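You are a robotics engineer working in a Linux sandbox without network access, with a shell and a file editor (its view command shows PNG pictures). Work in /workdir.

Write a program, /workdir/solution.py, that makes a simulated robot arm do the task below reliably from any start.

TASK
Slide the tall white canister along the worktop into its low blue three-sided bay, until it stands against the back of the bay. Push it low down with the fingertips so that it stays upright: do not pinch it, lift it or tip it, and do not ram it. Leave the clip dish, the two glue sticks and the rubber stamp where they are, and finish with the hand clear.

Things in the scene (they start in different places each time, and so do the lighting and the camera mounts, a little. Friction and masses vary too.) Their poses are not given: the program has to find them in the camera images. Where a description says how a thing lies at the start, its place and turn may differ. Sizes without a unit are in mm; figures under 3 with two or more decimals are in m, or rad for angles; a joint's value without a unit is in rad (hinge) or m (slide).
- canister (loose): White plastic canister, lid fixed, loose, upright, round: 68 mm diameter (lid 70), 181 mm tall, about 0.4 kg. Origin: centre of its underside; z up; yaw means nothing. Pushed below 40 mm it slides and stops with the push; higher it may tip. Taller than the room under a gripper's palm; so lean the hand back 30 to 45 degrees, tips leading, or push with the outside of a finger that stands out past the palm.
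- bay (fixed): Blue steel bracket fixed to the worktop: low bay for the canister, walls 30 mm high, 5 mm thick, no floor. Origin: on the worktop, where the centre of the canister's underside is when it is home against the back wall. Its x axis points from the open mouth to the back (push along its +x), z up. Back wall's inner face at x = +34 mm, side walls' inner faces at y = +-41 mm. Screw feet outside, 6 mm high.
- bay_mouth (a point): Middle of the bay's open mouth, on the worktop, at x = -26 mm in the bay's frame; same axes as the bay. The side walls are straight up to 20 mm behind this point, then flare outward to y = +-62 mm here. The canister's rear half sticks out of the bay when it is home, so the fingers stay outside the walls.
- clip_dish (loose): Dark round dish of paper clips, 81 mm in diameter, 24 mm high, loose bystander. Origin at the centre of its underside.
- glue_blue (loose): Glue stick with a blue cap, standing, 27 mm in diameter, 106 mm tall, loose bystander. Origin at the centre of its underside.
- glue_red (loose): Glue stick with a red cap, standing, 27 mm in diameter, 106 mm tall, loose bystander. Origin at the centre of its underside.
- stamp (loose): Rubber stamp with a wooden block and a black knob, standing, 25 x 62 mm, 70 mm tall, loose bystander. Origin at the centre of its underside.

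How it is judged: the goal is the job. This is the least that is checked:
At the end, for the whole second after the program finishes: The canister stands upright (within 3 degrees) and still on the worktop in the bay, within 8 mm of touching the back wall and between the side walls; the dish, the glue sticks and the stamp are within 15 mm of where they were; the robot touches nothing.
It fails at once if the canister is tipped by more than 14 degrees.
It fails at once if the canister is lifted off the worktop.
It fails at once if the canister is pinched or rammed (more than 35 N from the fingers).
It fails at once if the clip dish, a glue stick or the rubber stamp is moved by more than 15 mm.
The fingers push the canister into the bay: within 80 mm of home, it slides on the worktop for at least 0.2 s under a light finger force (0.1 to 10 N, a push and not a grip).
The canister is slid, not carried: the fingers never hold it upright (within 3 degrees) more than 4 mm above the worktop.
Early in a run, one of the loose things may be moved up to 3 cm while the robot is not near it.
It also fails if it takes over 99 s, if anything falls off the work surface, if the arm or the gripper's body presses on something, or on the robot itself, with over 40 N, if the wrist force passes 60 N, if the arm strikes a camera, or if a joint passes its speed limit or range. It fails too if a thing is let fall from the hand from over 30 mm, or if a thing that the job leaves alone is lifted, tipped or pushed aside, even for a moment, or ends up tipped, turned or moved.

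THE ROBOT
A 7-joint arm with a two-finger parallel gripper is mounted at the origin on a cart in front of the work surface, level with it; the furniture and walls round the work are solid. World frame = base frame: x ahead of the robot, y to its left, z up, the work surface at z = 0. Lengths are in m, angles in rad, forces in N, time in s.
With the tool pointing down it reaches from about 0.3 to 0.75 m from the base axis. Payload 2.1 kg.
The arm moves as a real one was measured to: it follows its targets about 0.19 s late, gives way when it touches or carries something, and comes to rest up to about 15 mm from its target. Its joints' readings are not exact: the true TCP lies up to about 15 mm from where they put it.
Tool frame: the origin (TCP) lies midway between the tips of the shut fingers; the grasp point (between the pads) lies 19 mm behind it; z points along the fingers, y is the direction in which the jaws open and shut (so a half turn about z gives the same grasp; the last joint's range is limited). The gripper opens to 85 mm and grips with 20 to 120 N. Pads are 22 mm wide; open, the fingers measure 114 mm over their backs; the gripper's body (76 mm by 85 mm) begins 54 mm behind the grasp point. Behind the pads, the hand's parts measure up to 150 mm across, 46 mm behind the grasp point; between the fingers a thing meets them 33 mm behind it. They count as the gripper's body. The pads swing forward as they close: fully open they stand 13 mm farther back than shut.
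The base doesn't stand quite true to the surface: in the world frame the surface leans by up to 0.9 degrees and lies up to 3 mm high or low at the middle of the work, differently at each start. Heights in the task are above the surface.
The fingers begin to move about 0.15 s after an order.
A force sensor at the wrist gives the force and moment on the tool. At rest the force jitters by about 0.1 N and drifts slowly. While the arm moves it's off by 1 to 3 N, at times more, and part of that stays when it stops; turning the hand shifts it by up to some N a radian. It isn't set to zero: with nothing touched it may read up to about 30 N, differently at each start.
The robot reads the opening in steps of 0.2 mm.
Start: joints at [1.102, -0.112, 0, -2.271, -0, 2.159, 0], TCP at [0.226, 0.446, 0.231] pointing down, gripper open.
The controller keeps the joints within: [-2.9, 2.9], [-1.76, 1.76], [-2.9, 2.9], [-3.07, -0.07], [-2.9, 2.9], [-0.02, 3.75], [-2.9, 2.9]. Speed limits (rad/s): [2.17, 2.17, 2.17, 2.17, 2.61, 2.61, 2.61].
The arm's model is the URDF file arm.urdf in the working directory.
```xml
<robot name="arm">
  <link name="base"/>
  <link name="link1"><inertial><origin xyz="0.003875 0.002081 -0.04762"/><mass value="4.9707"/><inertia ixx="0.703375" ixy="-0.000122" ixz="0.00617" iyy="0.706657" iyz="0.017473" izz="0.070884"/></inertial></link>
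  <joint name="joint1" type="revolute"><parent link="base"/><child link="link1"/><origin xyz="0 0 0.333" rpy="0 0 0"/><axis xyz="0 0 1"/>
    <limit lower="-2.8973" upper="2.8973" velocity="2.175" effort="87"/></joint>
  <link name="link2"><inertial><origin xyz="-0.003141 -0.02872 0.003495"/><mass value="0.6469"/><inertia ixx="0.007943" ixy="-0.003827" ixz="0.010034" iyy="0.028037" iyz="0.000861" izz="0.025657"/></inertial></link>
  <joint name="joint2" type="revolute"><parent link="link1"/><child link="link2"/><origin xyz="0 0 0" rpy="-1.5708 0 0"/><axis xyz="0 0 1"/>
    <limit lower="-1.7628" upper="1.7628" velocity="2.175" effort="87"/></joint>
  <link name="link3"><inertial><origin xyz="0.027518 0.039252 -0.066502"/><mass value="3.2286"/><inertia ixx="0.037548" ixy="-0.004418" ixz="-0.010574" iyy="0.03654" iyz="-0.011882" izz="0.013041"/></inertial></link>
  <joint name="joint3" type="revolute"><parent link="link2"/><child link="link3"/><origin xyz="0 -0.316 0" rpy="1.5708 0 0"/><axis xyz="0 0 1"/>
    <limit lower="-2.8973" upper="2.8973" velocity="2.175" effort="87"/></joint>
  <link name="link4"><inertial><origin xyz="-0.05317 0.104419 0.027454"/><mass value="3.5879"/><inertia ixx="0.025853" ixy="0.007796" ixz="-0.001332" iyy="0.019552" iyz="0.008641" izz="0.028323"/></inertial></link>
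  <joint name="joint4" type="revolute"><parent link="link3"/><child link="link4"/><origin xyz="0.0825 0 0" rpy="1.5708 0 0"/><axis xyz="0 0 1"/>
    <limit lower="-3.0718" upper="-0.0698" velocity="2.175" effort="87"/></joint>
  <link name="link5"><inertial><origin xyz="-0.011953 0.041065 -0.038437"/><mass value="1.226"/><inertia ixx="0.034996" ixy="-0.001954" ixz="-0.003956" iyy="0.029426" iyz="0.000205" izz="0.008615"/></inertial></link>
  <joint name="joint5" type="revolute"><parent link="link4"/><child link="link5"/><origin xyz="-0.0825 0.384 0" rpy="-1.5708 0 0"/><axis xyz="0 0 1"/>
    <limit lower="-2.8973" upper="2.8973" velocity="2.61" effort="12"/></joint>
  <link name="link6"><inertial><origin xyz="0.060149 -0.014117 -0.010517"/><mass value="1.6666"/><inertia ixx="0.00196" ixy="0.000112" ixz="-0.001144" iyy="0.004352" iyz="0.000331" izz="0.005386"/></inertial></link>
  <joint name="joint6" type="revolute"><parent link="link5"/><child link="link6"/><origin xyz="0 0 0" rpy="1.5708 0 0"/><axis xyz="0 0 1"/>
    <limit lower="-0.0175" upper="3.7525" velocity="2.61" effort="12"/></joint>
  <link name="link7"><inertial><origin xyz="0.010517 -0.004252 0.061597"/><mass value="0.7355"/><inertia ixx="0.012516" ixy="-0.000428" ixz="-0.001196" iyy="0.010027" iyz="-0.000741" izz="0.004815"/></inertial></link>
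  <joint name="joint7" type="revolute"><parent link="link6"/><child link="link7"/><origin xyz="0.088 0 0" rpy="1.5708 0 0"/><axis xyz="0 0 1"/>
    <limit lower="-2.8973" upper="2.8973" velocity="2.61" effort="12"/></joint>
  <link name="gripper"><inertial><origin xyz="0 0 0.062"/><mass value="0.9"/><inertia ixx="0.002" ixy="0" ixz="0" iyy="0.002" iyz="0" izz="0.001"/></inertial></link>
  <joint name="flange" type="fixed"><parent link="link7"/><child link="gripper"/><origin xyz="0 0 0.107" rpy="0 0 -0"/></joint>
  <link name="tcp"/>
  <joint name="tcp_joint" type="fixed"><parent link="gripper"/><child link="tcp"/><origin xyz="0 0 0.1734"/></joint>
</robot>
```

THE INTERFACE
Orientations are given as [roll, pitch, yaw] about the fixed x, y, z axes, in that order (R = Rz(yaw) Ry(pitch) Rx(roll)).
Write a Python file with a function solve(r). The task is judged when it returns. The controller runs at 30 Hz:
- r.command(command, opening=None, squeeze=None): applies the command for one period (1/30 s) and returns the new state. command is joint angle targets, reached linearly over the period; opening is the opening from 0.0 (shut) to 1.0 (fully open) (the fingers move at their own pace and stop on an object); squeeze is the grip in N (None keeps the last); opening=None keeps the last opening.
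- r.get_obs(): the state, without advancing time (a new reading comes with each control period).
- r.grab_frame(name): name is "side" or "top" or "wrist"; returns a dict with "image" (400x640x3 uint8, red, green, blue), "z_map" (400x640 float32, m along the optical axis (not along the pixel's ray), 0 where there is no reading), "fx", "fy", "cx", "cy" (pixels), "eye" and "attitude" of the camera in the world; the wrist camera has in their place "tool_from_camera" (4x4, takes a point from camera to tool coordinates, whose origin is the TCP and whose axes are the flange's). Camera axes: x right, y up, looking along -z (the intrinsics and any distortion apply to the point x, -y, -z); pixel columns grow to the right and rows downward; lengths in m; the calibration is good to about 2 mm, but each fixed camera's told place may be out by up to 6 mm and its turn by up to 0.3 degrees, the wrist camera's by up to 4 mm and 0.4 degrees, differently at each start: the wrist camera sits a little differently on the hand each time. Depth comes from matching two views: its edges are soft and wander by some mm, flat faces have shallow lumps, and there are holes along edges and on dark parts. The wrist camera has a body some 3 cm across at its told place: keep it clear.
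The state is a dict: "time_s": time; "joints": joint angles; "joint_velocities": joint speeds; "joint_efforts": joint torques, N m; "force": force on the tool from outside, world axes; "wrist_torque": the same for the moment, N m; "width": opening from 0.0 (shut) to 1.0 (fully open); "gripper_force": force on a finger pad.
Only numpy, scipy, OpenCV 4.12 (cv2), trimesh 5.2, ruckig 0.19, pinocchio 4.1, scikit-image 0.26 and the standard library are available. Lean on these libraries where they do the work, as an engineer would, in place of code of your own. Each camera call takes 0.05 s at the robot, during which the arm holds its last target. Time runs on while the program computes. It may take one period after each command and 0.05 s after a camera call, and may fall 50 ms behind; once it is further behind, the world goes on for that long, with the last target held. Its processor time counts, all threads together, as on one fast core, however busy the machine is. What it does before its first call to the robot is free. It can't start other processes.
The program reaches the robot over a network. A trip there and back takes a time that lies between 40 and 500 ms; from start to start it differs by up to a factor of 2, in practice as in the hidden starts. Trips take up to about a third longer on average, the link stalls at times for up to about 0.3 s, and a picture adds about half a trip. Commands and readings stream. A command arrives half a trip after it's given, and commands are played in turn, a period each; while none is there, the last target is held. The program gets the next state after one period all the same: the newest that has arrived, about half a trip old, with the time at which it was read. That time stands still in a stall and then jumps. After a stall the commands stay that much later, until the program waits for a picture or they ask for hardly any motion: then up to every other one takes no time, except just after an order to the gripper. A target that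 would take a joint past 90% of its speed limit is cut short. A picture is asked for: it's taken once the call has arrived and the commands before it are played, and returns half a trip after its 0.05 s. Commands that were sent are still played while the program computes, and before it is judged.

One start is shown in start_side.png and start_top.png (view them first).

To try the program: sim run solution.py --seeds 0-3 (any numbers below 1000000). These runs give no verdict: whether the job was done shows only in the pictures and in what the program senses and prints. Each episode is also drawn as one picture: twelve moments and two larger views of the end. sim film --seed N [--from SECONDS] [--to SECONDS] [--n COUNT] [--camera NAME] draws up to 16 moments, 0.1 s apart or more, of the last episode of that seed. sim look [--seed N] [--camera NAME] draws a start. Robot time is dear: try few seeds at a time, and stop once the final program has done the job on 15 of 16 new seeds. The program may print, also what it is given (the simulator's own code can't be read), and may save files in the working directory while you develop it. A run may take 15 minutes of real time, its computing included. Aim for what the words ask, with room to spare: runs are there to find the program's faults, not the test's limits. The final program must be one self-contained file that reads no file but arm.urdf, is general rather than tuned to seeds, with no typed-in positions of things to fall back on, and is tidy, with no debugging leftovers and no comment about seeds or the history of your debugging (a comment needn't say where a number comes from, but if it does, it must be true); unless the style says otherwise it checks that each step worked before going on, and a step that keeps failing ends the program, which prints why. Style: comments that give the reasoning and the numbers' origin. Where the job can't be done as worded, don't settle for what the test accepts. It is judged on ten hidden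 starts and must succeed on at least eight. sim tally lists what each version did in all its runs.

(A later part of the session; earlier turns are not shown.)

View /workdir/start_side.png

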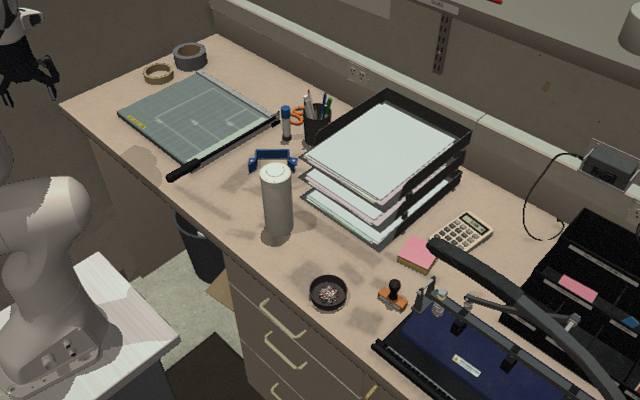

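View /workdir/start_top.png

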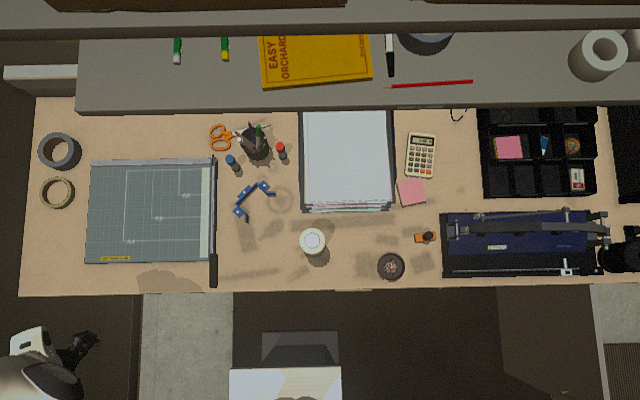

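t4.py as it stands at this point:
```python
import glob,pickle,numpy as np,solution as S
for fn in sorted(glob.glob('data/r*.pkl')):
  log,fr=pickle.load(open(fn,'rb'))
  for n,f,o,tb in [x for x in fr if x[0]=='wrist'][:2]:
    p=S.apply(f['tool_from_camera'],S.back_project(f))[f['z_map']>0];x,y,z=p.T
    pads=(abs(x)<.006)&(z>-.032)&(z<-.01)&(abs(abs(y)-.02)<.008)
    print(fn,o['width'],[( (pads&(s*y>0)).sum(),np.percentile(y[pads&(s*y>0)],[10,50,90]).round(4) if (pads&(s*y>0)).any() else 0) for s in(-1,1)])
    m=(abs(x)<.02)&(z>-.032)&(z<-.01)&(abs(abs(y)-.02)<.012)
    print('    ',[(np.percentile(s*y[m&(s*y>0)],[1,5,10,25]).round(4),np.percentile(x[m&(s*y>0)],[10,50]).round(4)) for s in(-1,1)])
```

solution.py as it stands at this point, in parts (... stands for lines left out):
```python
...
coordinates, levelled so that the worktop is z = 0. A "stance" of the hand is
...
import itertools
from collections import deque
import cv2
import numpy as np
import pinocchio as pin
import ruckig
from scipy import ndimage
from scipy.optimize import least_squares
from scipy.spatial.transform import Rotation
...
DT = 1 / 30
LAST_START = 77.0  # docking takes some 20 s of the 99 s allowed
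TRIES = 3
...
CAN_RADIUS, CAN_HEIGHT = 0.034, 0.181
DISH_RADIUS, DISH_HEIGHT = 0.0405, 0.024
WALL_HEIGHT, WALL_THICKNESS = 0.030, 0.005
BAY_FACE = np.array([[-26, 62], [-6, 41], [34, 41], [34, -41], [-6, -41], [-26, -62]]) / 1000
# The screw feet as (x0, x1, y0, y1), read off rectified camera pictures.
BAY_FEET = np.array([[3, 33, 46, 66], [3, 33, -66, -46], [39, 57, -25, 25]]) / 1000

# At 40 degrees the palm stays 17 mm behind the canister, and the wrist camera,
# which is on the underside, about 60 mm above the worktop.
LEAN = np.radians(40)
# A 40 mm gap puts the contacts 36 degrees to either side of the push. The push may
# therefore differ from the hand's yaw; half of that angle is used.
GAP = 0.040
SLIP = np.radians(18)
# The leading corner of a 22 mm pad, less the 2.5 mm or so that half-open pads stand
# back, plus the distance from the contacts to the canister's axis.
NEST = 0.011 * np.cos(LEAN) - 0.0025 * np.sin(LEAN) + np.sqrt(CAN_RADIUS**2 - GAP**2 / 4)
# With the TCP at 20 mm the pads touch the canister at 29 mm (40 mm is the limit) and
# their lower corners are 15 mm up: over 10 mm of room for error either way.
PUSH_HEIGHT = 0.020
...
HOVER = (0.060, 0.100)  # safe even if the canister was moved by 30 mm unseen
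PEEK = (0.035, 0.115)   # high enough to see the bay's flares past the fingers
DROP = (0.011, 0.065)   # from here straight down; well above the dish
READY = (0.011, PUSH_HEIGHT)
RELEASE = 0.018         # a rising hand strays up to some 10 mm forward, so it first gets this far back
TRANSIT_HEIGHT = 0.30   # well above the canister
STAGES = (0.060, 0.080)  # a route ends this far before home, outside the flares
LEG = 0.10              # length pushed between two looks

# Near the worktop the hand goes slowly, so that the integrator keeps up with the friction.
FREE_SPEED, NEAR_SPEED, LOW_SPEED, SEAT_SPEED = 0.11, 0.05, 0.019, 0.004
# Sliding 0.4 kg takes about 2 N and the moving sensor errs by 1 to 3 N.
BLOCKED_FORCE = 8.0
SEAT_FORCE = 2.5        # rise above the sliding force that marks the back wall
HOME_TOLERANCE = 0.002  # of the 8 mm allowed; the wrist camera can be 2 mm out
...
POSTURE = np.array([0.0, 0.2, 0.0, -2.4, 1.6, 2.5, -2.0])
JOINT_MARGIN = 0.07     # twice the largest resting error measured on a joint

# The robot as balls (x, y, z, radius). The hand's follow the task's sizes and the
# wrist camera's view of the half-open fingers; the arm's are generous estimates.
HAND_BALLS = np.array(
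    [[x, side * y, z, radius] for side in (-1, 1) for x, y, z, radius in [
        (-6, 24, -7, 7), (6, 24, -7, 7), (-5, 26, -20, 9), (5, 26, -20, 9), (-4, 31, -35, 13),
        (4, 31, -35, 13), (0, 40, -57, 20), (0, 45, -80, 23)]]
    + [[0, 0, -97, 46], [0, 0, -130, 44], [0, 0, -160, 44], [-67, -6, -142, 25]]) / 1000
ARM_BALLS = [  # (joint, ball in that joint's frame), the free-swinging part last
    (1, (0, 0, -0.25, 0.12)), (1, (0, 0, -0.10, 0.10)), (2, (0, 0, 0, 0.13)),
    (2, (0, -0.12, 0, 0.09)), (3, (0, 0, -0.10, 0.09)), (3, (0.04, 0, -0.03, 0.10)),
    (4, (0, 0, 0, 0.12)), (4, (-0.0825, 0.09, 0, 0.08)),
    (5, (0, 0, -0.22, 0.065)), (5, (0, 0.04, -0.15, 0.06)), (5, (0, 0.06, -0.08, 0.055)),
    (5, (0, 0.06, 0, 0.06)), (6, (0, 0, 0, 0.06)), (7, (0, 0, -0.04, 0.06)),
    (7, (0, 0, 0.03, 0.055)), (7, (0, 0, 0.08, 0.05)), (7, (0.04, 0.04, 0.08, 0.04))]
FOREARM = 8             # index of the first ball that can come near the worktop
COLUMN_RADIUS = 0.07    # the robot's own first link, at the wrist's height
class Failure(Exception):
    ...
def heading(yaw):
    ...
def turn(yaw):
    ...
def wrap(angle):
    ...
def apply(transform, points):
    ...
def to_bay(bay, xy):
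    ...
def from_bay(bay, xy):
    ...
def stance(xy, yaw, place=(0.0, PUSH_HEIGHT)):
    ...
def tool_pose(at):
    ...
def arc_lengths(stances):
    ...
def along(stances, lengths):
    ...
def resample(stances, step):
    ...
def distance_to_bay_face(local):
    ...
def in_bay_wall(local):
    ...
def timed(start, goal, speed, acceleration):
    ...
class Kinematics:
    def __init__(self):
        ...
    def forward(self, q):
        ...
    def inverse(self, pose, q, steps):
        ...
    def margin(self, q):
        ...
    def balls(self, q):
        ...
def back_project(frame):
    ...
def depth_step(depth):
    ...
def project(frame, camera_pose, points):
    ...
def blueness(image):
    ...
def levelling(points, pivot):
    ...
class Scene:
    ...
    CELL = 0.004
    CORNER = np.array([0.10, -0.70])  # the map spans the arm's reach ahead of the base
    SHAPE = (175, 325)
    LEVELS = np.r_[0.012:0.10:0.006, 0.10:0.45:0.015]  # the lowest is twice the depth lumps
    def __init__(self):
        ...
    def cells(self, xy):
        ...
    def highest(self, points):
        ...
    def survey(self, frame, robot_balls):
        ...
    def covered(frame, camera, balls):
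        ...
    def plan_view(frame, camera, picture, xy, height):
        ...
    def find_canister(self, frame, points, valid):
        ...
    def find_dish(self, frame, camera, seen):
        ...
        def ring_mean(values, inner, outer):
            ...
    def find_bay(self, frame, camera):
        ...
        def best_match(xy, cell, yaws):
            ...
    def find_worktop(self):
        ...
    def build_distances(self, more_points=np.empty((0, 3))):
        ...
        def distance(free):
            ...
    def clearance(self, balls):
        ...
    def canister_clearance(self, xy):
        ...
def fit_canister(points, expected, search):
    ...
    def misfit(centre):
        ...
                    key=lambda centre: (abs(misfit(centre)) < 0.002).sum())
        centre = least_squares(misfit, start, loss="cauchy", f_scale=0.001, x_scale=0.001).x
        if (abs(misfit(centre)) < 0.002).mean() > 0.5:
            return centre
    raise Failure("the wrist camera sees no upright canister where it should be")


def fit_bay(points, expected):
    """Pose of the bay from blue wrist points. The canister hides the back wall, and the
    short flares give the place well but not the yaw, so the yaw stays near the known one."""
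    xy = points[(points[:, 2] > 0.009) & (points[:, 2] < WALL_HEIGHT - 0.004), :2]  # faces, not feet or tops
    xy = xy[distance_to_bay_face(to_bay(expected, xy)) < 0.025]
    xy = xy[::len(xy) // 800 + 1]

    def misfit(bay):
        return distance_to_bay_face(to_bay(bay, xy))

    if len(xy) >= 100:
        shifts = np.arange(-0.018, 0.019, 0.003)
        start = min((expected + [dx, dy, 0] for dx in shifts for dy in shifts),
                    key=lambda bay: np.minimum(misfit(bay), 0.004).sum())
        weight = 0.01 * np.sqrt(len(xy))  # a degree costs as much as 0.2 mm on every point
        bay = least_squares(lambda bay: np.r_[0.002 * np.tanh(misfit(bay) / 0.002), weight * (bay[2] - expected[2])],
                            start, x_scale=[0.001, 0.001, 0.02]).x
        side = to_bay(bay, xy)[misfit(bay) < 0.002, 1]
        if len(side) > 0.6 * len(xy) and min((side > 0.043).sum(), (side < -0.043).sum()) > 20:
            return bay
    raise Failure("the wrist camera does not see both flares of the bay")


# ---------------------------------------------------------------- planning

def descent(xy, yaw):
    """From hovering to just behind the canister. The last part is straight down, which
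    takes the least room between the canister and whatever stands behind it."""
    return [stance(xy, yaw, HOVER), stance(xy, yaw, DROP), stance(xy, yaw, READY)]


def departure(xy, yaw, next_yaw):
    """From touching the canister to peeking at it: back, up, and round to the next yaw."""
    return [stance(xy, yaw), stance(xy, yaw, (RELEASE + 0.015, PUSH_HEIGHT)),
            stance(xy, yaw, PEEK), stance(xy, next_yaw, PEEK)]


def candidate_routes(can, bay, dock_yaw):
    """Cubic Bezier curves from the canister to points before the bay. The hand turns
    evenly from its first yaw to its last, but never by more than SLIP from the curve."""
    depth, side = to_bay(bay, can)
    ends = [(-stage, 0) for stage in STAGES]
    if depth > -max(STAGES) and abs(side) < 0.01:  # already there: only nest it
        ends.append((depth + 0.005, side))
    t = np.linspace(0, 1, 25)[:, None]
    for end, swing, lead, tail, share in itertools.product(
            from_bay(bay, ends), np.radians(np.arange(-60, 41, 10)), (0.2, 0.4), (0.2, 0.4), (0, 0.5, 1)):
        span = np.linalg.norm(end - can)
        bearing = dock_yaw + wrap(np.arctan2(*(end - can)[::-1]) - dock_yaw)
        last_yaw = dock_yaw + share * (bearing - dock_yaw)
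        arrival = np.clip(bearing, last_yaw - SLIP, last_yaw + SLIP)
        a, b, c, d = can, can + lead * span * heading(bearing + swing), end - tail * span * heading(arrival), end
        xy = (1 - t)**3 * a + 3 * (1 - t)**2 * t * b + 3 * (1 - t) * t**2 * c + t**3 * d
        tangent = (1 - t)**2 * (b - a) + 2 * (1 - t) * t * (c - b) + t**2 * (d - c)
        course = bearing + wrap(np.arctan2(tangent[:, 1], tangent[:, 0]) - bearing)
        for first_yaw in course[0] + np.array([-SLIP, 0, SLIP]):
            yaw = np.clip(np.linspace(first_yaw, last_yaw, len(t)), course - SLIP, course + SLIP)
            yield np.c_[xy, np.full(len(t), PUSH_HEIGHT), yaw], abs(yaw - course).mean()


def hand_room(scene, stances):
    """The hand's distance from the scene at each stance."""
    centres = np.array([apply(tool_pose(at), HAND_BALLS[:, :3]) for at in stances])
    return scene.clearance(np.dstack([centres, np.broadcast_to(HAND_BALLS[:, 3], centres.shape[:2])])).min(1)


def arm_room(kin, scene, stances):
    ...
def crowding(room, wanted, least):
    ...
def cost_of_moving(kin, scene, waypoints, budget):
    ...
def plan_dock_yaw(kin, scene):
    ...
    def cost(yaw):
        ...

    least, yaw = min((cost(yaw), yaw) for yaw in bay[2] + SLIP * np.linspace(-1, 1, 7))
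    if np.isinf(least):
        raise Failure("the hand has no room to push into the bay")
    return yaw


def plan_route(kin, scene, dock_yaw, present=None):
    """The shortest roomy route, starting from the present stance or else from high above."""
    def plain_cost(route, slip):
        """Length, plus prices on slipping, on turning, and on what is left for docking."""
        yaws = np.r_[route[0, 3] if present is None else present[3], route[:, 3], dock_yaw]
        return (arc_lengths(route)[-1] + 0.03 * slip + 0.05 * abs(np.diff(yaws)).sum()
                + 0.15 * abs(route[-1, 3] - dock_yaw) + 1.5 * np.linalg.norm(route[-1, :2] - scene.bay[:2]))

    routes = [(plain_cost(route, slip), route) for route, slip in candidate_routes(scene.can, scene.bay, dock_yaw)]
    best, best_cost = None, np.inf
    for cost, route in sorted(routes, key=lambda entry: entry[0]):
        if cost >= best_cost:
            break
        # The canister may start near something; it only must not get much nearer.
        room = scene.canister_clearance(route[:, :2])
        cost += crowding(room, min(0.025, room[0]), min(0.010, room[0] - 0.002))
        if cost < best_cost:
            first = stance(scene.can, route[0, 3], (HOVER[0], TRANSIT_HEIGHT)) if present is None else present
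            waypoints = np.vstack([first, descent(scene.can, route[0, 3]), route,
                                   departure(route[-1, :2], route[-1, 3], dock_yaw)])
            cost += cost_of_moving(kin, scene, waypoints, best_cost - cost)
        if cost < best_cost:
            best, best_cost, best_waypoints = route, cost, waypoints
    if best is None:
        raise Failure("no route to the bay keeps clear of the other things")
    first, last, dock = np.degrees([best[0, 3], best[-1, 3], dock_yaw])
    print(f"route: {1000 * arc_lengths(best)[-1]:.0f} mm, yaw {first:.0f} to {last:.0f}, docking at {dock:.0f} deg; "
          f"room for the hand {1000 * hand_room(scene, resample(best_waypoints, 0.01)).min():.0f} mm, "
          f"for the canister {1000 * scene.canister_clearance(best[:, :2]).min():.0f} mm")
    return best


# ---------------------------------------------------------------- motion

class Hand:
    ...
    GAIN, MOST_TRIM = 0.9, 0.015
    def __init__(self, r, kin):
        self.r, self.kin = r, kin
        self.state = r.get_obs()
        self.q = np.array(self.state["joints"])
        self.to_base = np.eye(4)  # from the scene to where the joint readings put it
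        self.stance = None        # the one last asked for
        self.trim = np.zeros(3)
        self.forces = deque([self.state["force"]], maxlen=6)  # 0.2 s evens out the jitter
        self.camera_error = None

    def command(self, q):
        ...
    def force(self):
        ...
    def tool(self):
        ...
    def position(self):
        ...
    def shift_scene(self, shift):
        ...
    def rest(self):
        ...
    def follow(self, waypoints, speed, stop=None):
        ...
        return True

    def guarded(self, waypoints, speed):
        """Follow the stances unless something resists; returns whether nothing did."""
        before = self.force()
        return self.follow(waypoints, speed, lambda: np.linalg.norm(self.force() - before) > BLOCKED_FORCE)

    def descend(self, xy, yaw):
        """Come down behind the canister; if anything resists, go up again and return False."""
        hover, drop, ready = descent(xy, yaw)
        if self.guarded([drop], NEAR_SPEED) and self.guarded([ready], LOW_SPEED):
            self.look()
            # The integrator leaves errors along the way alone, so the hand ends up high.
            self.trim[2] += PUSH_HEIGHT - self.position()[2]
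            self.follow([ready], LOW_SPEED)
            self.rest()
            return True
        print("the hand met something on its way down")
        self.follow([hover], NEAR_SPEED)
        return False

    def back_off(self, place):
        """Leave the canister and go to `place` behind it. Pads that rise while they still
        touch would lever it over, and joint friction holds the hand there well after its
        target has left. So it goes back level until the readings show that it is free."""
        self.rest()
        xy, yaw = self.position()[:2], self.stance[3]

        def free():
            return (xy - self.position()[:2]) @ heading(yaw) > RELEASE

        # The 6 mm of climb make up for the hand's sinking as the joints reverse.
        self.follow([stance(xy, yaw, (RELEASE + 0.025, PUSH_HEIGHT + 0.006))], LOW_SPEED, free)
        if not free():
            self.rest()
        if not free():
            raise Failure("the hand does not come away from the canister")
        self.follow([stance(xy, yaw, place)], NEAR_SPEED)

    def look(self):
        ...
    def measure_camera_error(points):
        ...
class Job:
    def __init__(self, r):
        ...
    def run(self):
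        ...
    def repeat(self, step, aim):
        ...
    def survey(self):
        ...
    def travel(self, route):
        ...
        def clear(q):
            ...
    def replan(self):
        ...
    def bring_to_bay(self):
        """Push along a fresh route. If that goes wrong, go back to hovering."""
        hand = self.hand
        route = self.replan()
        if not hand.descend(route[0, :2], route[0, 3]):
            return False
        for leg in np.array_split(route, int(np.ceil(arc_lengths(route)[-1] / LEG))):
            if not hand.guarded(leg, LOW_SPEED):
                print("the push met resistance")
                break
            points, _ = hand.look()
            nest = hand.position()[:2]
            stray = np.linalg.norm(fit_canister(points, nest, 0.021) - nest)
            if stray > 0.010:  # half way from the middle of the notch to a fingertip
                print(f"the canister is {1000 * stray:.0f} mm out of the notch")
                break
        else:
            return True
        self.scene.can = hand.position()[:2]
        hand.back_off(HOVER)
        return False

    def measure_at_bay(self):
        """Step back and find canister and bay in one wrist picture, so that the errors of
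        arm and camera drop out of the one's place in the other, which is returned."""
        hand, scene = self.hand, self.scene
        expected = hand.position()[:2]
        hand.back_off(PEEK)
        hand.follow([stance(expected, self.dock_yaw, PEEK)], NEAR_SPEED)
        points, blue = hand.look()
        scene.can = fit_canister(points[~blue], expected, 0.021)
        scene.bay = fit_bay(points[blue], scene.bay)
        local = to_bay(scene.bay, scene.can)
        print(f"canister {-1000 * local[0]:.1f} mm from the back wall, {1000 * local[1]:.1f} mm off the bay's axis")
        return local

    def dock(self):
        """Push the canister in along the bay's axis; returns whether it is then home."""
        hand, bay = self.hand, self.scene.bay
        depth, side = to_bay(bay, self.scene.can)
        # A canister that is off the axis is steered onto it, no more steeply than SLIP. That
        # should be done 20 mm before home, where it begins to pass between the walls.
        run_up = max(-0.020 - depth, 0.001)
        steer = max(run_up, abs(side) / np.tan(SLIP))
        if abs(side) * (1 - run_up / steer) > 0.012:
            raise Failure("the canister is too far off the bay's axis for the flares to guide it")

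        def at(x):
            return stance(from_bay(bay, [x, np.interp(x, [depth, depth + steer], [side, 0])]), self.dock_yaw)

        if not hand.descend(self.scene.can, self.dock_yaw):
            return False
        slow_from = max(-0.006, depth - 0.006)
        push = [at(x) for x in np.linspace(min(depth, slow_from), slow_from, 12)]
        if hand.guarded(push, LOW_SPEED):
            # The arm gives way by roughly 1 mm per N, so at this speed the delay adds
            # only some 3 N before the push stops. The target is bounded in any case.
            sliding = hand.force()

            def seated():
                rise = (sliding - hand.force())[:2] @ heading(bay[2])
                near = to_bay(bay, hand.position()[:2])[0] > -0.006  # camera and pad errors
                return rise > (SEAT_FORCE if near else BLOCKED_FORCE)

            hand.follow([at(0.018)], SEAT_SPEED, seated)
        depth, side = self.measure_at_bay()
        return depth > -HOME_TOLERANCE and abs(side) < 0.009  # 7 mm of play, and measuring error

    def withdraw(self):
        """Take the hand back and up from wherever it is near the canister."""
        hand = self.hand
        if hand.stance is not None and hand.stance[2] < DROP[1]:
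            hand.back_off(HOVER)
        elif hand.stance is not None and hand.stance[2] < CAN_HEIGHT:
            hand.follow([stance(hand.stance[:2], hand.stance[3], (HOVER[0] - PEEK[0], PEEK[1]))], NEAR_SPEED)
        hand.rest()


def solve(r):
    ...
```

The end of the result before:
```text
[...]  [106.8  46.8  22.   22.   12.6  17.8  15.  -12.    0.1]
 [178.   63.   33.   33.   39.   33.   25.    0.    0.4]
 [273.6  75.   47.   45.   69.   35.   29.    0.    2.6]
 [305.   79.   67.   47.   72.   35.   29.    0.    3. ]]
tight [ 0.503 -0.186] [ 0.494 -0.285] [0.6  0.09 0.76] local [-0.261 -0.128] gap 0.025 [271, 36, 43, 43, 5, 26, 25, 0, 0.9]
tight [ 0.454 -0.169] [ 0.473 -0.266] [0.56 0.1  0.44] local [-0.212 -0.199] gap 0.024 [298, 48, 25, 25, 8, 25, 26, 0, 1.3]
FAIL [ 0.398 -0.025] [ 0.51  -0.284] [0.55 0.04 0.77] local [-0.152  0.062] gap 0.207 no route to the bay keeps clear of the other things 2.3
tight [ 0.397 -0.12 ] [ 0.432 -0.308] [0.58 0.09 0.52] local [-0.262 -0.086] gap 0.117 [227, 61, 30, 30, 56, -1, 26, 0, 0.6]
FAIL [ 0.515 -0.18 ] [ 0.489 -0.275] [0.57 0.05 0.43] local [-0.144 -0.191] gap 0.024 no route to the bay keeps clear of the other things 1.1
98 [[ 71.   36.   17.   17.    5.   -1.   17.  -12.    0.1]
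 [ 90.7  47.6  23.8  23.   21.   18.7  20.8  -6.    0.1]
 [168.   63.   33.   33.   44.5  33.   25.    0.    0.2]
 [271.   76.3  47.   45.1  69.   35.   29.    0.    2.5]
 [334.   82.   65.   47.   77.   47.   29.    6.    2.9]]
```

```bash
cd /workdir; python3 - <<'E'
exec(open('ed.py').read())
a=s.index('def candidate_routes');b=s.index('def hand_room')
s=s[:a]+'''def candidate_routes(can, first_yaw, bay, dock_yaw):
    """Cubic Bezier curves from the canister to points before the bay, each with its mean
    slip. The hand turns evenly from its first yaw to its last, as far as slip allows."""
    depth, side = to_bay(bay, can)
    ends = [(-stage, 0) for stage in STAGES]
    if depth > -max(STAGES) and abs(side) < 0.01:  # already there: only nest it
        ends.append((depth + 0.005, side))
    t = np.linspace(0, 1, 25)[:, None]
    for end, first_slip, (lead, tail), share in itertools.product(
            from_bay(bay, ends), (-MOST_SLIP, -SLIP, 0, SLIP, MOST_SLIP),
            ((0.15, 0.2), (0.2, 0.4), (0.4, 0.2), (0.4, 0.4)), (0, 0.5, 1)):
        slip = max(SLIP, abs(first_slip))
        span = np.linalg.norm(end - can)
        bearing = dock_yaw + wrap(np.arctan2(*(end - can)[::-1]) - dock_yaw)
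        last_yaw = dock_yaw + share * (bearing - dock_yaw)
        arrival = np.clip(bearing, last_yaw - slip, last_yaw + slip)
        a, b = can, can + lead * span * heading(first_yaw + first_slip)
        c, d = end - tail * span * heading(arrival), end
        xy = (1 - t)**3 * a + 3 * (1 - t)**2 * t * b + 3 * (1 - t) * t**2 * c + t**3 * d
        tangent = (1 - t)**2 * (b - a) + 2 * (1 - t) * t * (c - b) + t**2 * (d - c)
        course = bearing + wrap(np.arctan2(tangent[:, 1], tangent[:, 0]) - bearing)
        yaw = np.clip(np.linspace(first_yaw, last_yaw, len(t)), course - slip, course + slip)
        yield np.c_[xy, np.full(len(t), PUSH_HEIGHT), yaw], abs(yaw - course)


'''.replace("each with its mean\n    slip.","each with its slip\n    angles.")+s[b:]
a=s.index('def plan_route');b=s.index('    if best is None:\n        raise Failure("no route')
s=s[:a]+'''def plan_route(kin, scene, dock_yaw, present=None):
    """The shortest roomy route, starting from the present stance or else from high above."""
    routes = []
    for first_yaw in dock_yaw + np.radians(np.arange(-42, 78, 7)):
        first = stance(scene.can, first_yaw, (HOVER[0], TRANSIT_HEIGHT)) if present is None else present
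        approach = [first, *descent(scene.can, first_yaw), stance(scene.can, first_yaw)]
        approach_cost = cost_of_moving(kin, scene, approach, np.inf) + 0.05 * abs(first_yaw - first[3])
        if np.isinf(approach_cost):
            continue
        for route, slips in candidate_routes(scene.can, first_yaw, scene.bay, dock_yaw):
            # Length, plus prices on slipping, on turning, and on what is left for docking.
            cost = (approach_cost + arc_lengths(route)[-1] + 0.03 * slips.mean() + 0.4 * max(slips.max() - SLIP, 0)
                    + 0.05 * abs(np.diff(route[:, 3])).sum() + 0.2 * abs(route[-1, 3] - dock_yaw)
                    + 1.5 * np.linalg.norm(route[-1, :2] - scene.bay[:2]))
            routes.append((cost, route, approach))

    # Crowding only adds to a cost, so the search can stop at the first route dearer than the best.
    best, best_cost, best_waypoints = None, np.inf, None
    for cost, route, approach in sorted(routes, key=lambda entry: entry[0]):
        if cost >= best_cost:
            break
        # The canister may start near something; it only must not get much nearer.
        room = scene.canister_clearance(route[:, :2])
        cost += crowding(room, min(0.025, room[0]), min(0.010, room[0] - 0.002))
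        if cost < best_cost:
            waypoints = [*route, *departure(route[-1, :2], route[-1, 3], dock_yaw)]
            cost += cost_of_moving(kin, scene, waypoints, best_cost - cost)
            if cost < best_cost:
                best, best_cost, best_waypoints = route, cost, approach + waypoints
'''+s[b:]
rep('''# therefore differ from the hand's yaw; half of that angle is used.
GAP = 0.040
SLIP = np.radians(18)''','''# therefore differ from the hand's yaw ("slip"): by half of that, or three quarters in a tight spot.
GAP = 0.040
SLIP, MOST_SLIP = np.radians(18), np.radians(27)''')
save()
E
export OMP_NUM_THREADS=1; for i in 0 1 2 3; do python3 t6.py $i > o$i.txt & done; wait; cat o[0-3].txt
```

```text
tight [ 0.521 -0.176] [ 0.507 -0.294] [0.61 0.06 0.71] local [-0.217 -0.124] gap 0.044 [219, 69, 34, 34, 8, 27, 20, -6, 0.3]
tight [ 0.496 -0.176] [ 0.436 -0.268] [0.57 0.08 0.39] local [-0.16  -0.207] gap 0.035 [294, 57, 22, 22, 9, 33, 27, 0, 0.1]
tight [ 0.498 -0.05 ] [ 0.472 -0.316] [0.63 0.05 0.77] local [-0.162  0.022] gap 0.192 [128, 61, 26, 26, 27, 21, 8, -18, 0.2]
tight [ 0.409 -0.154] [ 0.491 -0.289] [0.55 0.1  0.55] local [-0.256 -0.141] gap 0.083 [250, 52, 31, 31, 59, 11, 27, 0, 0.2]
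tight [ 0.402 -0.025] [ 0.473 -0.275] [0.6  0.05 0.76] local [-0.196  0.085] gap 0.185 [231, 80, 31, 31, 52, 4, 17, -12, 0.2]
tight [ 0.402 -0.191] [ 0.428 -0.294] [0.59 0.1  0.7 ] local [-0.335 -0.101] gap 0.032 [293, 47, 40, 40, 15, 8, 25, 0, 0.2]
tight [ 0.408 -0.095] [ 0.493 -0.263] [0.59 0.05 0.46] local [-0.23  -0.051] gap 0.113 [193, 69, 27, 27, 60, 10, 25, 0, 0.2]
FAIL [ 0.534 -0.035] [ 0.424 -0.283] [0.55 0.1  0.54] local [-0.079 -0.105] gap 0.197 no route to the bay keeps clear of the other things 0.3
tight [ 0.407 -0.043] [ 0.509 -0.261] [0.62 0.11 0.68] local [-0.261  0.02 ] gap 0.167 [218, 74, 39, 39, 45, 9, 25, 0, 0.2]
tight [ 0.401 -0.131] [ 0.485 -0.318] [0.61 0.09 0.63] local [-0.294 -0.057] gap 0.13 [244, 57, 36, 36, 57, 3, 25, 0, 0.2]
tight [ 0.443 -0.053] [ 0.453 -0.334] [0.63 0.05 0.79] local [-0.202  0.059] gap 0.207 [186, 69, 27, 27, 31, 23, 8, -18, 0.2]
99 [[ 48.   39.   18.   18.    8.    3.    8.  -18.    0.1]
 [106.   47.   22.   22.   12.9  10.9  17.  -12.    0.2]
 [175.   63.   33.   33.   45.   33.   25.    0.    0.2]
 [271.5  80.   44.   44.   69.   34.   29.    0.    0.2]
 [303.   92.   48.   48.   72.   36.   29.    6.    0.3]]
tight [ 0.532 -0.043] [ 0.445 -0.28 ] [0.55 0.1  0.46] local [-0.078 -0.117] gap 0.179 [216, 68, 26, 26, 5, 12, 26, 0, 0.3]
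tight [ 0.532 -0.069] [ 0.48  -0.265] [0.55 0.07 0.48] local [-0.083 -0.115] gap 0.128 [206, 70, 28, 28, 9, 10, 27, 0, 0.3]
tight [ 0.515 -0.029] [ 0.45  -0.294] [0.56 0.04 0.42] local [-0.07  -0.045] gap 0.198 [130, 80, 24, 24, 25, 11, 25, 0, 0.2]
tight [ 0.447 -0.201] [ 0.433 -0.305] [0.56 0.07 0.78] local [-0.272 -0.11 ] gap 0.031 [247, 80, 45, 45, 2, 33, 29, 0, 0.2]
tight [ 0.493 -0.18 ] [ 0.475 -0.283] [0.57 0.05 0.72] local [-0.212 -0.123] gap 0.03 [249, 34, 41, 41, 5, 30, 25, 0, 0.4]
tight [ 0.496 -0.18 ] [ 0.457 -0.282] [0.58 0.11 0.69] local [-0.251 -0.164] gap 0.034 [265, 68, 40, 40, 8, 34, 25, 0, 0.2]
tight [ 0.467 -0.165] [ 0.474 -0.272] [0.61 0.08 0.48] local [-0.237 -0.153] gap 0.033 [252, 48, 27, 27, 6, 33, 25, 0, 0.3]
100 [[ 73.   34.   18.   18.    2.   10.   13.  -18.    0.1]
 [ 96.   48.   23.   23.    9.   17.8  15.  -12.3   0.2]
 [183.5  62.   32.5  32.   43.   33.   25.    0.    0.2]
 [265.1  77.   44.   44.   69.   34.   27.    0.    0.3]
 [302.   88.   55.   46.   72.   35.   29.    6.    0.4]]
tight [ 0.406 -0.124] [ 0.47  -0.263] [0.6  0.07 0.82] local [-0.277  0.008] gap 0.078 [221, 62, 41, 41, 39, 8, 22, -6, 0.2]
tight [ 0.401 -0.174] [ 0.51 -0.27] [0.63 0.08 0.42] local [-0.316 -0.137] gap 0.071 [296, 52, 24, 24, 59, 6, 25, 0, 0.2]
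FAIL [ 0.474 -0.215] [ 0.433 -0.297] [0.58 0.08 0.44] local [-0.221 -0.223] gap 0.017 no route to the bay keeps clear of the other things 0.1
tight [ 0.499 -0.208] [ 0.497 -0.307] [0.57 0.05 0.5 ] local [-0.184 -0.197] gap 0.024 [290, 36, 29, 29, 7, 26, 26, 0, 0.3]
FAIL [ 0.438 -0.197] [ 0.429 -0.289] [0.63 0.09 0.53] local [-0.316 -0.147] gap 0.019 no route to the bay keeps clear of the other things 0.1
tight [ 0.503 -0.21 ] [ 0.474 -0.309] [0.61 0.09 0.54] local [-0.246 -0.207] gap 0.029 [299, 73, 31, 31, 5, 30, 25, 0, 0.4]
tight [ 0.399 -0.08 ] [ 0.49  -0.291] [0.61 0.06 0.69] local [-0.257  0.026] gap 0.155 [211, 68, 33, 33, 44, 1, 17, -6, 0.2]
98 [[ 70.   33.   14.   14.    5.    1.   13.  -18.    0.1]
 [107.7  45.8  22.   22.   15.6  17.8  15.  -12.    0.2]
 [179.   62.   33.   33.   40.5  33.   25.    0.    0.2]
 [284.9  74.   45.   45.   69.   35.   29.    0.    0.3]
 [299.   80.   47.   47.   72.   35.   29.    0.    0.4]]
tight [ 0.503 -0.186] [ 0.494 -0.285] [0.6  0.09 0.76] local [-0.261 -0.128] gap 0.025 [254, 29, 43, 43, 9, 25, 25, 0, 0.1]
tight [ 0.454 -0.169] [ 0.473 -0.266] [0.56 0.1  0.44] local [-0.212 -0.199] gap 0.024 [296, 46, 25, 25, 8, 25, 26, 0, 0.2]
tight [ 0.398 -0.025] [ 0.51  -0.284] [0.55 0.04 0.77] local [-0.152  0.062] gap 0.207 [207, 79, 44, 44, 68, 0, 25, 0, 0.2]
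tight [ 0.397 -0.12 ] [ 0.432 -0.308] [0.58 0.09 0.52] local [-0.262 -0.086] gap 0.117 [229, 65, 30, 30, 54, -1, 26, 0, 0.2]
FAIL [ 0.515 -0.18 ] [ 0.489 -0.275] [0.57 0.05 0.43] local [-0.144 -0.191] gap 0.024 no route to the bay keeps clear of the other things 0.1
99 [[ 74.   29.   17.   17.    8.   -1.   17.  -12.    0.1]
 [ 89.   46.   23.9  23.   19.9  16.9  20.9  -6.    0.2]
 [172.   63.   33.   33.   45.   33.   25.    0.    0.2]
 [255.7  79.   47.   45.1  69.   34.   29.    0.    0.2]
 [328.   86.   58.   47.   72.   35.   29.    6.    0.3]]
```

```bash
cd /workdir; python3 - <<'E'
exec(open('ed.py').read())
rep('''(-4, 31, -35, 13),
        (4, 31, -35, 13)''','''(-3, 31, -35, 11),
        (3, 31, -35, 11)''')
a=s.index('    def descend');b=s.index('    def back_off')
s=s[:a]+'''    def descend(self, xy, yaw):
        """Come down behind the canister at xy, ready to push. If anything resists, or
        the canister isn't there, go up again and return False."""
        hover, drop, ready = descent(xy, yaw)
        if not (self.guarded([drop], NEAR_SPEED) and self.guarded([ready], LOW_SPEED)):
            print("the hand met something on its way down")
        elif np.linalg.norm(fit_canister(self.look()[0], xy, 0.036) - xy) > STRAY:
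            print("the canister is not in front of the notch")
        else:
            # The integrator leaves errors along the way alone, so the hand ends up high.
            self.trim[2] += PUSH_HEIGHT - self.position()[2]
            self.follow([ready], LOW_SPEED)
            self.rest()
            self.engaged = True
            return True
        self.follow([hover], NEAR_SPEED)
        return False

'''+s[b:]
rep('''        self.camera_error = None
''','''        self.camera_error = None
        self.engaged = False      # whether the fingertips may be touching the canister
''')
rep('''            raise Failure("the hand does not come away from the canister")
''','''            raise Failure("the hand does not come away from the canister")
        self.engaged = False
''')
rep("if stray > 0.010:  # half way from the middle of the notch to a fingertip","if stray > STRAY:")
rep("LEG = 0.10  ","STRAY = GAP / 4         # most the canister may be out of place: half way to a fingertip\nLEG = 0.10  ")
rep('''        expected = hand.position()[:2]
        hand.back_off(PEEK)
        hand.follow([stance(expected, self.dock_yaw, PEEK)], NEAR_SPEED)
        points, blue = hand.look()
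        scene.can = fit_canister(points[~blue], expected, 0.021)
''','''        if hand.engaged:
            scene.can = hand.position()[:2]
            hand.back_off(PEEK)
        hand.follow([stance(scene.can, self.dock_yaw, PEEK)], NEAR_SPEED)
        points, blue = hand.look()
        scene.can = fit_canister(points[~blue], scene.can, 0.021)
''')
rep('''self.dock_yaw):
            return False
''','''self.dock_yaw):
            self.measure_at_bay()
            return False
''')
rep('''        if hand.stance is not None and hand.stance[2] < DROP[1]:
''','''        if hand.engaged:
''')
save()
E
cat solution.py wrap.txt > dev.py; sim run dev.py --seeds 13,18,24,35 | grep -v 'fit-exp.* z [12][0-9]\.'
```

```text
seed 13: ran (44.08 s, 1.27 s of it while the program computed)
  peaks (forces smoothed over 0.04 s; joint_speed as a share of its limit): {'wrist_N': 3.49, 'joint_speed': 0.38}
  printed:
    [0.7]   can True [ 0.4703 -0.0097] dish [ 0.524 -0.264] bay [0.638 0.05  0.515]
    [0.9] route: 165 mm, yaw 66 to 17, docking at 17 deg; room for the hand 47 mm, for the canister 30 mm
    [9.4]   can True [ 0.465  -0.0358] dish [ 0.528 -0.264] bay [0.638 0.05  0.515]
    [9.4]   fit-exp (hand frame) [-12.8  -3.4] z 102.5 base [ 0.  -0.   5.7] cam [-0.1 -0.8  0. ]
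    [9.7] route: 139 mm, yaw 38 to 17, docking at 17 deg; room for the hand 47 mm, for the canister 30 mm
    [13.8]   can True [ 0.464  -0.0369] dish [ 0.524 -0.264] bay [0.638 0.05  0.515]
    [13.8]   fit-exp (hand frame) [1.2 1.5] z 97.2 base [ -1.9 -13.1   6.5] cam [-0.1 -0.8  0. ]
    [14.1] route: 140 mm, yaw 38 to 17, docking at 17 deg; room for the hand 47 mm, for the canister 30 mm
    [40.4]   fit-exp (hand frame) [-2.3 -1. ] z 111.7 base [ -1.9 -11.1   7.5] cam [-0.1 -0.8  0. ]
    [40.5] stopped: the wrist camera does not see both flares of the bay
    [42.3] bay [0.638      0.05       0.51487213]
    [42.3] data/r1799218586608.pkl
seed 18: ran (64.54 s, 1.26 s of it while the program computed)
  peaks (forces smoothed over 0.04 s; joint_speed as a share of its limit): {'wrist_N': 5.82, 'joint_speed': 0.41}
  printed:
    [0.6]   can True [ 0.5157 -0.0983] dish [ 0.46  -0.308] bay [0.549 0.063 0.436]
    [0.9] route: 217 mm, yaw 81 to 25, docking at 25 deg; room for the hand 29 mm, for the canister 24 mm
    [9.5]   can True [ 0.5204 -0.0701] dish [ 0.46  -0.308] bay [0.549 0.063 0.436]
    [9.5]   fit-exp (hand frame) [-17.   -2.7] z 93.0 base [-0.  -0.  -2.5] cam [1.9 0.5 0. ]
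    [9.9] route: 191 mm, yaw 74 to 25, docking at 25 deg; room for the hand 22 mm, for the canister 17 mm
    [38.3]   fit-exp (hand frame) [-1.7 -1.8] z 118.2 base [ -0.1 -17.2  -1.4] cam [1.9 0.5 0. ]
    [38.4] canister 66.0 mm from the back wall, -7.7 mm off the bay's axis
    [44.2]   fit-exp (hand frame) [-0.8  0.6] z 32.5 base [ -0.  -17.2  -2.8] cam [1.9 0.5 0. ]
    [61.0]   fit-exp (hand frame) [-3.2 -1. ] z 113.6 base [ -0.1 -17.2  -1.5] cam [1.9 0.5 0. ]
    [61.1] canister -2.2 mm from the back wall, -0.2 mm off the bay's axis
    [62.8] done: the canister stands against the back of the bay
    [62.8] bay [0.54898282 0.06726333 0.43132616]
    [62.8] data/r1799218596421.pkl
seed 24: ran (40.87 s, 1.43 s of it while the program computed)
  peaks (forces smoothed over 0.04 s; joint_speed as a share of its limit): {'wrist_N': 1.99, 'joint_speed': 0.38}
  printed:
    [0.6]   can True [ 0.4752 -0.0339] dish [ 0.46  -0.316] bay [0.623 0.051 0.628]
    [0.9] route: 138 mm, yaw 66 to 24, docking at 24 deg; room for the hand 40 mm, for the canister 20 mm
    [9.1]   can True [ 0.4657 -0.0596] dish [ 0.46  -0.316] bay [0.623 0.051 0.628]
    [9.1]   fit-exp (hand frame) [-13.3 -15.4] z 99.7 base [ 0.   0.  -3.2] cam [-3.3  4.2  0. ]
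    [9.4] route: 113 mm, yaw 31 to 24, docking at 24 deg; room for the hand 50 mm, for the canister 19 mm
    [13.4]   can True [ 0.4664 -0.0598] dish [ 0.46  -0.316] bay [0.623 0.051 0.628]
    [13.4]   fit-exp (hand frame) [-0.2  0.9] z 99.8 base [  8.7 -18.4  -2.5] cam [-3.3  4.2  0. ]
    [13.7] route: 113 mm, yaw 31 to 24, docking at 24 deg; room for the hand 47 mm, for the canister 21 mm
    [37.4]   fit-exp (hand frame) [-0.5 -0.7] z 113.1 base [  8.  -17.7  -1.4] cam [-3.3  4.2  0. ]
    [37.4] stopped: the wrist camera does not see both flares of the bay
    [39.2] bay [0.623      0.051      0.62831853]
    [39.2] data/r1799218584503.pkl
seed 35: ran (67.52 s, 1.19 s of it while the program computed)
  peaks (forces smoothed over 0.04 s; joint_speed as a share of its limit): {'wrist_N': 7.14, 'joint_speed': 0.38}
  printed:
    [0.6]   can True [ 0.4821 -0.2099] dish [ 0.424 -0.332] bay [0.582 0.038 0.82 ]
    [0.9] route: 219 mm, yaw 62 to 41, docking at 41 deg; room for the hand 24 mm, for the canister 31 mm
    [9.1]   can True [ 0.5026 -0.2159] dish [ 0.424 -0.332] bay [0.582 0.038 0.82 ]
    [9.1]   fit-exp (hand frame) [-9.3 -7. ] z 105.3 base [ 0.  -0.   4.5] cam [2.  0.5 0. ]
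    [9.4] route: 228 mm, yaw 62 to 41, docking at 41 deg; room for the hand 24 mm, for the canister 31 mm
    [41.4]   fit-exp (hand frame) [ 0.5 -0.3] z 116.6 base [  1.8 -11.6   4.9] cam [2.  0.5 0. ]
    [41.5] canister 66.6 mm from the back wall, -0.4 mm off the bay's axis
    [47.2]   fit-exp (hand frame) [-0.1  0. ] z 31.5 base [  1.8 -11.5   4. ] cam [2.  0.5 0. ]
    [64.0]   fit-exp (hand frame) [-0.1 -0.3] z 113.7 base [  1.8 -11.6   5.3] cam [2.  0.5 0. ]
    [64.1] canister -2.0 mm from the back wall, 0.6 mm off the bay's axis
    [65.8] done: the canister stands against the back of the bay
    [65.8] bay [0.58739783 0.03858867 0.81363335]
    [65.8] data/r1799218601747.pkl
seed 13 drawn, picture: /workdir/pics/film_14_13.png
seed 18 drawn, picture: /workdir/pics/film_14_18.png
seed 24 drawn, picture: /workdir/pics/film_14_24.png
seed 35 drawn, picture: /workdir/pics/film_14_35.png
4 run
```

```bash
cd /workdir; cat > t10.py <<'E'
import sys,glob,pickle,numpy as np,cv2,solution as S
k=S.Kinematics();ims=[]
for fn,bay in(('data/r1799218586608.pkl',[.638,.05,.515]),('data/r1799218584503.pkl',[.623,.051,.628])):
    log,fr=pickle.load(open(fn,'rb'));n,f,o,tb=fr[-1];bay=np.array(bay)
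    class R:
        def get_obs(s):return o
        def grab_frame(s,n):return f
        def command(s,*a,**k):return o
    h=S.Hand(R(),k);h.stance=np.zeros(4);h.to_base=tb;p,b=h.look()
    im=np.zeros((400,400,3),np.uint8);L=S.to_bay(bay,p[:,:2]);m=(p[:,2]>.009)&(p[:,2]<.026)
    for l,bb in zip(L[m],b[m]):cv2.circle(im,(int(200-l[1]*2000),int(150-l[0]*2000)),0,(255,200,0) if bb else (99,99,99))
    cv2.polylines(im,[np.c_[200-S.BAY_FACE[:,1]*2000,150-S.BAY_FACE[:,0]*2000].astype(np.int32)],False,(0,0,255))
    ims.append(np.hstack([f['image'][...,::-1],im]))
cv2.imwrite('m.png',np.vstack(ims))
E
python3 t10.py
```

View /workdir/m.png

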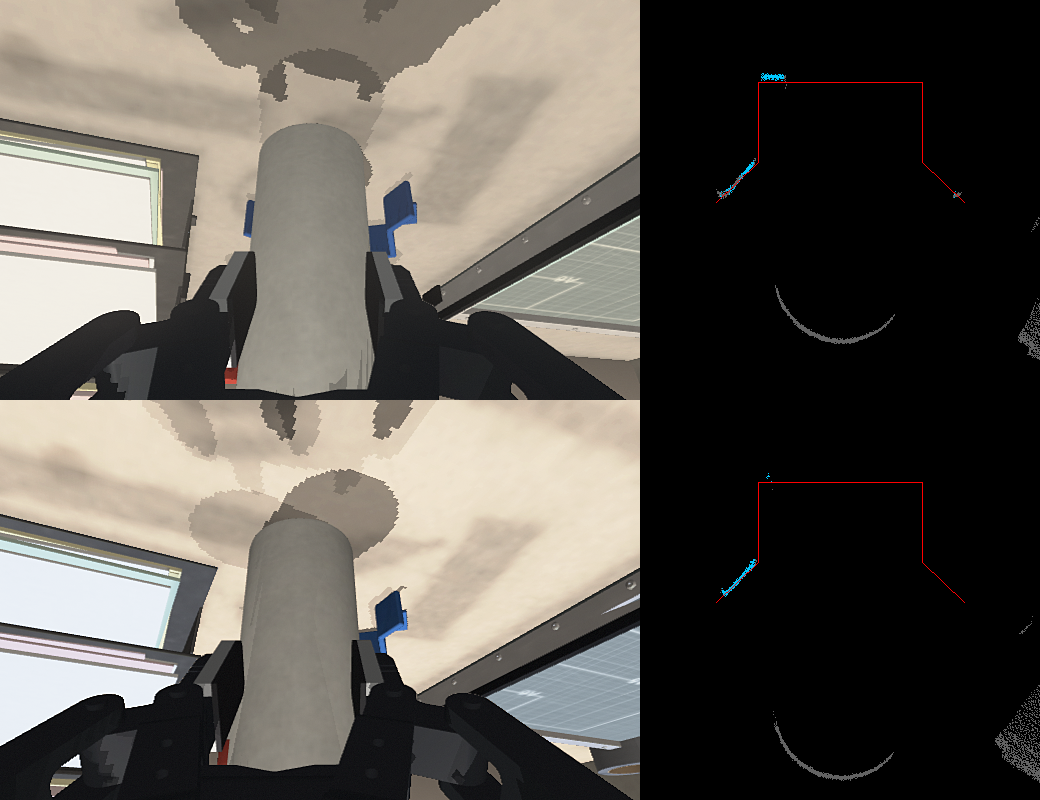

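```bash
cd /workdir; python3 - <<'E'
exec(open('ed.py').read())
a=s.index('def fit_bay');b=s.index('# ---------------------------------------------------------------- planning')
s=s[:a]+'''def fit_bay(points, expected):
    """Pose of the bay from blue wrist points. The canister hides most of the back wall and
    at times a flare, so a weak pull towards the expected pose settles what they leave open."""
    xy = points[(points[:, 2] > 0.009) & (points[:, 2] < WALL_HEIGHT - 0.004), :2]  # faces, not feet or tops
    xy = xy[distance_to_bay_face(to_bay(expected, xy)) < 0.025]
    xy = xy[::len(xy) // 800 + 1]

    def misfit(bay):
        return distance_to_bay_face(to_bay(bay, xy))

    def residuals(bay):
        # Misfits level off at 2 mm. Moving the bay by 4 mm, or turning it by a degree,
        # costs as much as 0.2 mm of misfit on every point.
        pull = np.sqrt(len(xy)) * (bay - expected) * [0.05, 0.05, 0.0115]
        return np.r_[0.002 * np.tanh(misfit(bay) / 0.002), pull]

    if len(xy) >= 100:
        shifts = np.arange(-0.018, 0.019, 0.002)
        start = min((expected + [dx, dy, 0] for dx in shifts for dy in shifts),
                    key=lambda bay: (residuals(bay)**2).sum())
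        bay = least_squares(residuals, start, x_scale=[0.001, 0.001, 0.02]).x
        if (misfit(bay) < 0.002).mean() > 0.6:
            return bay
    raise Failure("the wrist camera does not see the bay where it should be")


'''+s[b:]
save()
E
cat > t11.py <<'E'
import sys,glob,pickle,numpy as np,cv2,solution as S
k=S.Kinematics()
for fn in sorted(glob.glob('data/r*.pkl')):
  log,fr=pickle.load(open(fn,'rb'));s=S.Scene();s.survey(fr[0][1],k.balls(fr[0][2]['joints']))
  W=[x for x in fr if x[0]=='wrist']
  for n,f,o,tb in W[3:]:
    class R:
        def get_obs(s):return o
        def grab_frame(s,n):return f
        def command(s,*a,**k):return o
    h=S.Hand(R(),k);h.stance=np.zeros(4);h.to_base=tb
    if h.position()[2]<.108:continue
    p,b=h.look()
    try:
        r=[S.fit_bay(p[b],s.bay+[*e,0]) for e in((0,0),(.008,0),(0,.008),(-.006,-.006))]
        print(fn[-9:],b.sum(),[(S.to_bay(s.bay,x[:2])*1e3).round(1) for x in r],np.degrees(r[0][2]-s.bay[2]).round(1))
    except S.Failure as e:print(fn,e)
E
python3 t11.py
```

```text
86451.pkl 1338 [array([4. , 1.6]), array([4.1, 1.3]), array([4. , 1.8]), array([4. , 1.6])] 0.3
86451.pkl 9054 [array([6.4, 0.5]), array([6.4, 0.4]), array([6.4, 0.7]), array([6.3, 0.5])] -0.3
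30691.pkl 1222 [array([4.3, 1.7]), array([4.3, 1.5]), array([4.3, 2. ]), array([4.2, 1.8])] 0.2
30691.pkl 3196 [array([5.2, 0.8]), array([5.2, 0.7]), array([5.2, 0.9]), array([5.1, 0.8])] -0.4
36350.pkl 1280 [array([7. , 0.6]), array([7. , 0.2]), array([7. , 1.2]), array([6.9, 0.3])] 0.0
36350.pkl 3160 [array([ 7.5, -0.3]), array([ 7.5, -0.3]), array([ 7.5, -0.1]), array([ 7.4, -0.3])] -0.4
84503.pkl 718 [array([ 2.4, -1.6]), array([ 3.9, -3.1]), array([ 2.3, -1. ]), array([-2.6,  2.7])] 0.5
86608.pkl 770 [array([ 2.6, -1.7]), array([ 2.8, -1.8]), array([ 2.8, -1.4]), array([ 2.3, -1.9])] 0.2
96421.pkl 1185 [array([1.4, 4.3]), array([1.5, 4.1]), array([1.4, 4.6]), array([1.3, 4.2])] 0.3
96421.pkl 3090 [array([1.9, 3.7]), array([1.9, 3.6]), array([1.9, 3.8]), array([1.8, 3.6])] -0.4
01747.pkl 1094 [array([ 2.3, -2.3]), array([ 2.4, -2.8]), array([ 2.3, -2. ]), array([ 2.2, -2.3])] 0.4
01747.pkl 3148 [array([ 4. , -3.6]), array([ 4.1, -3.7]), array([ 4.1, -3.5]), array([ 3.9, -3.6])] -0.4
```

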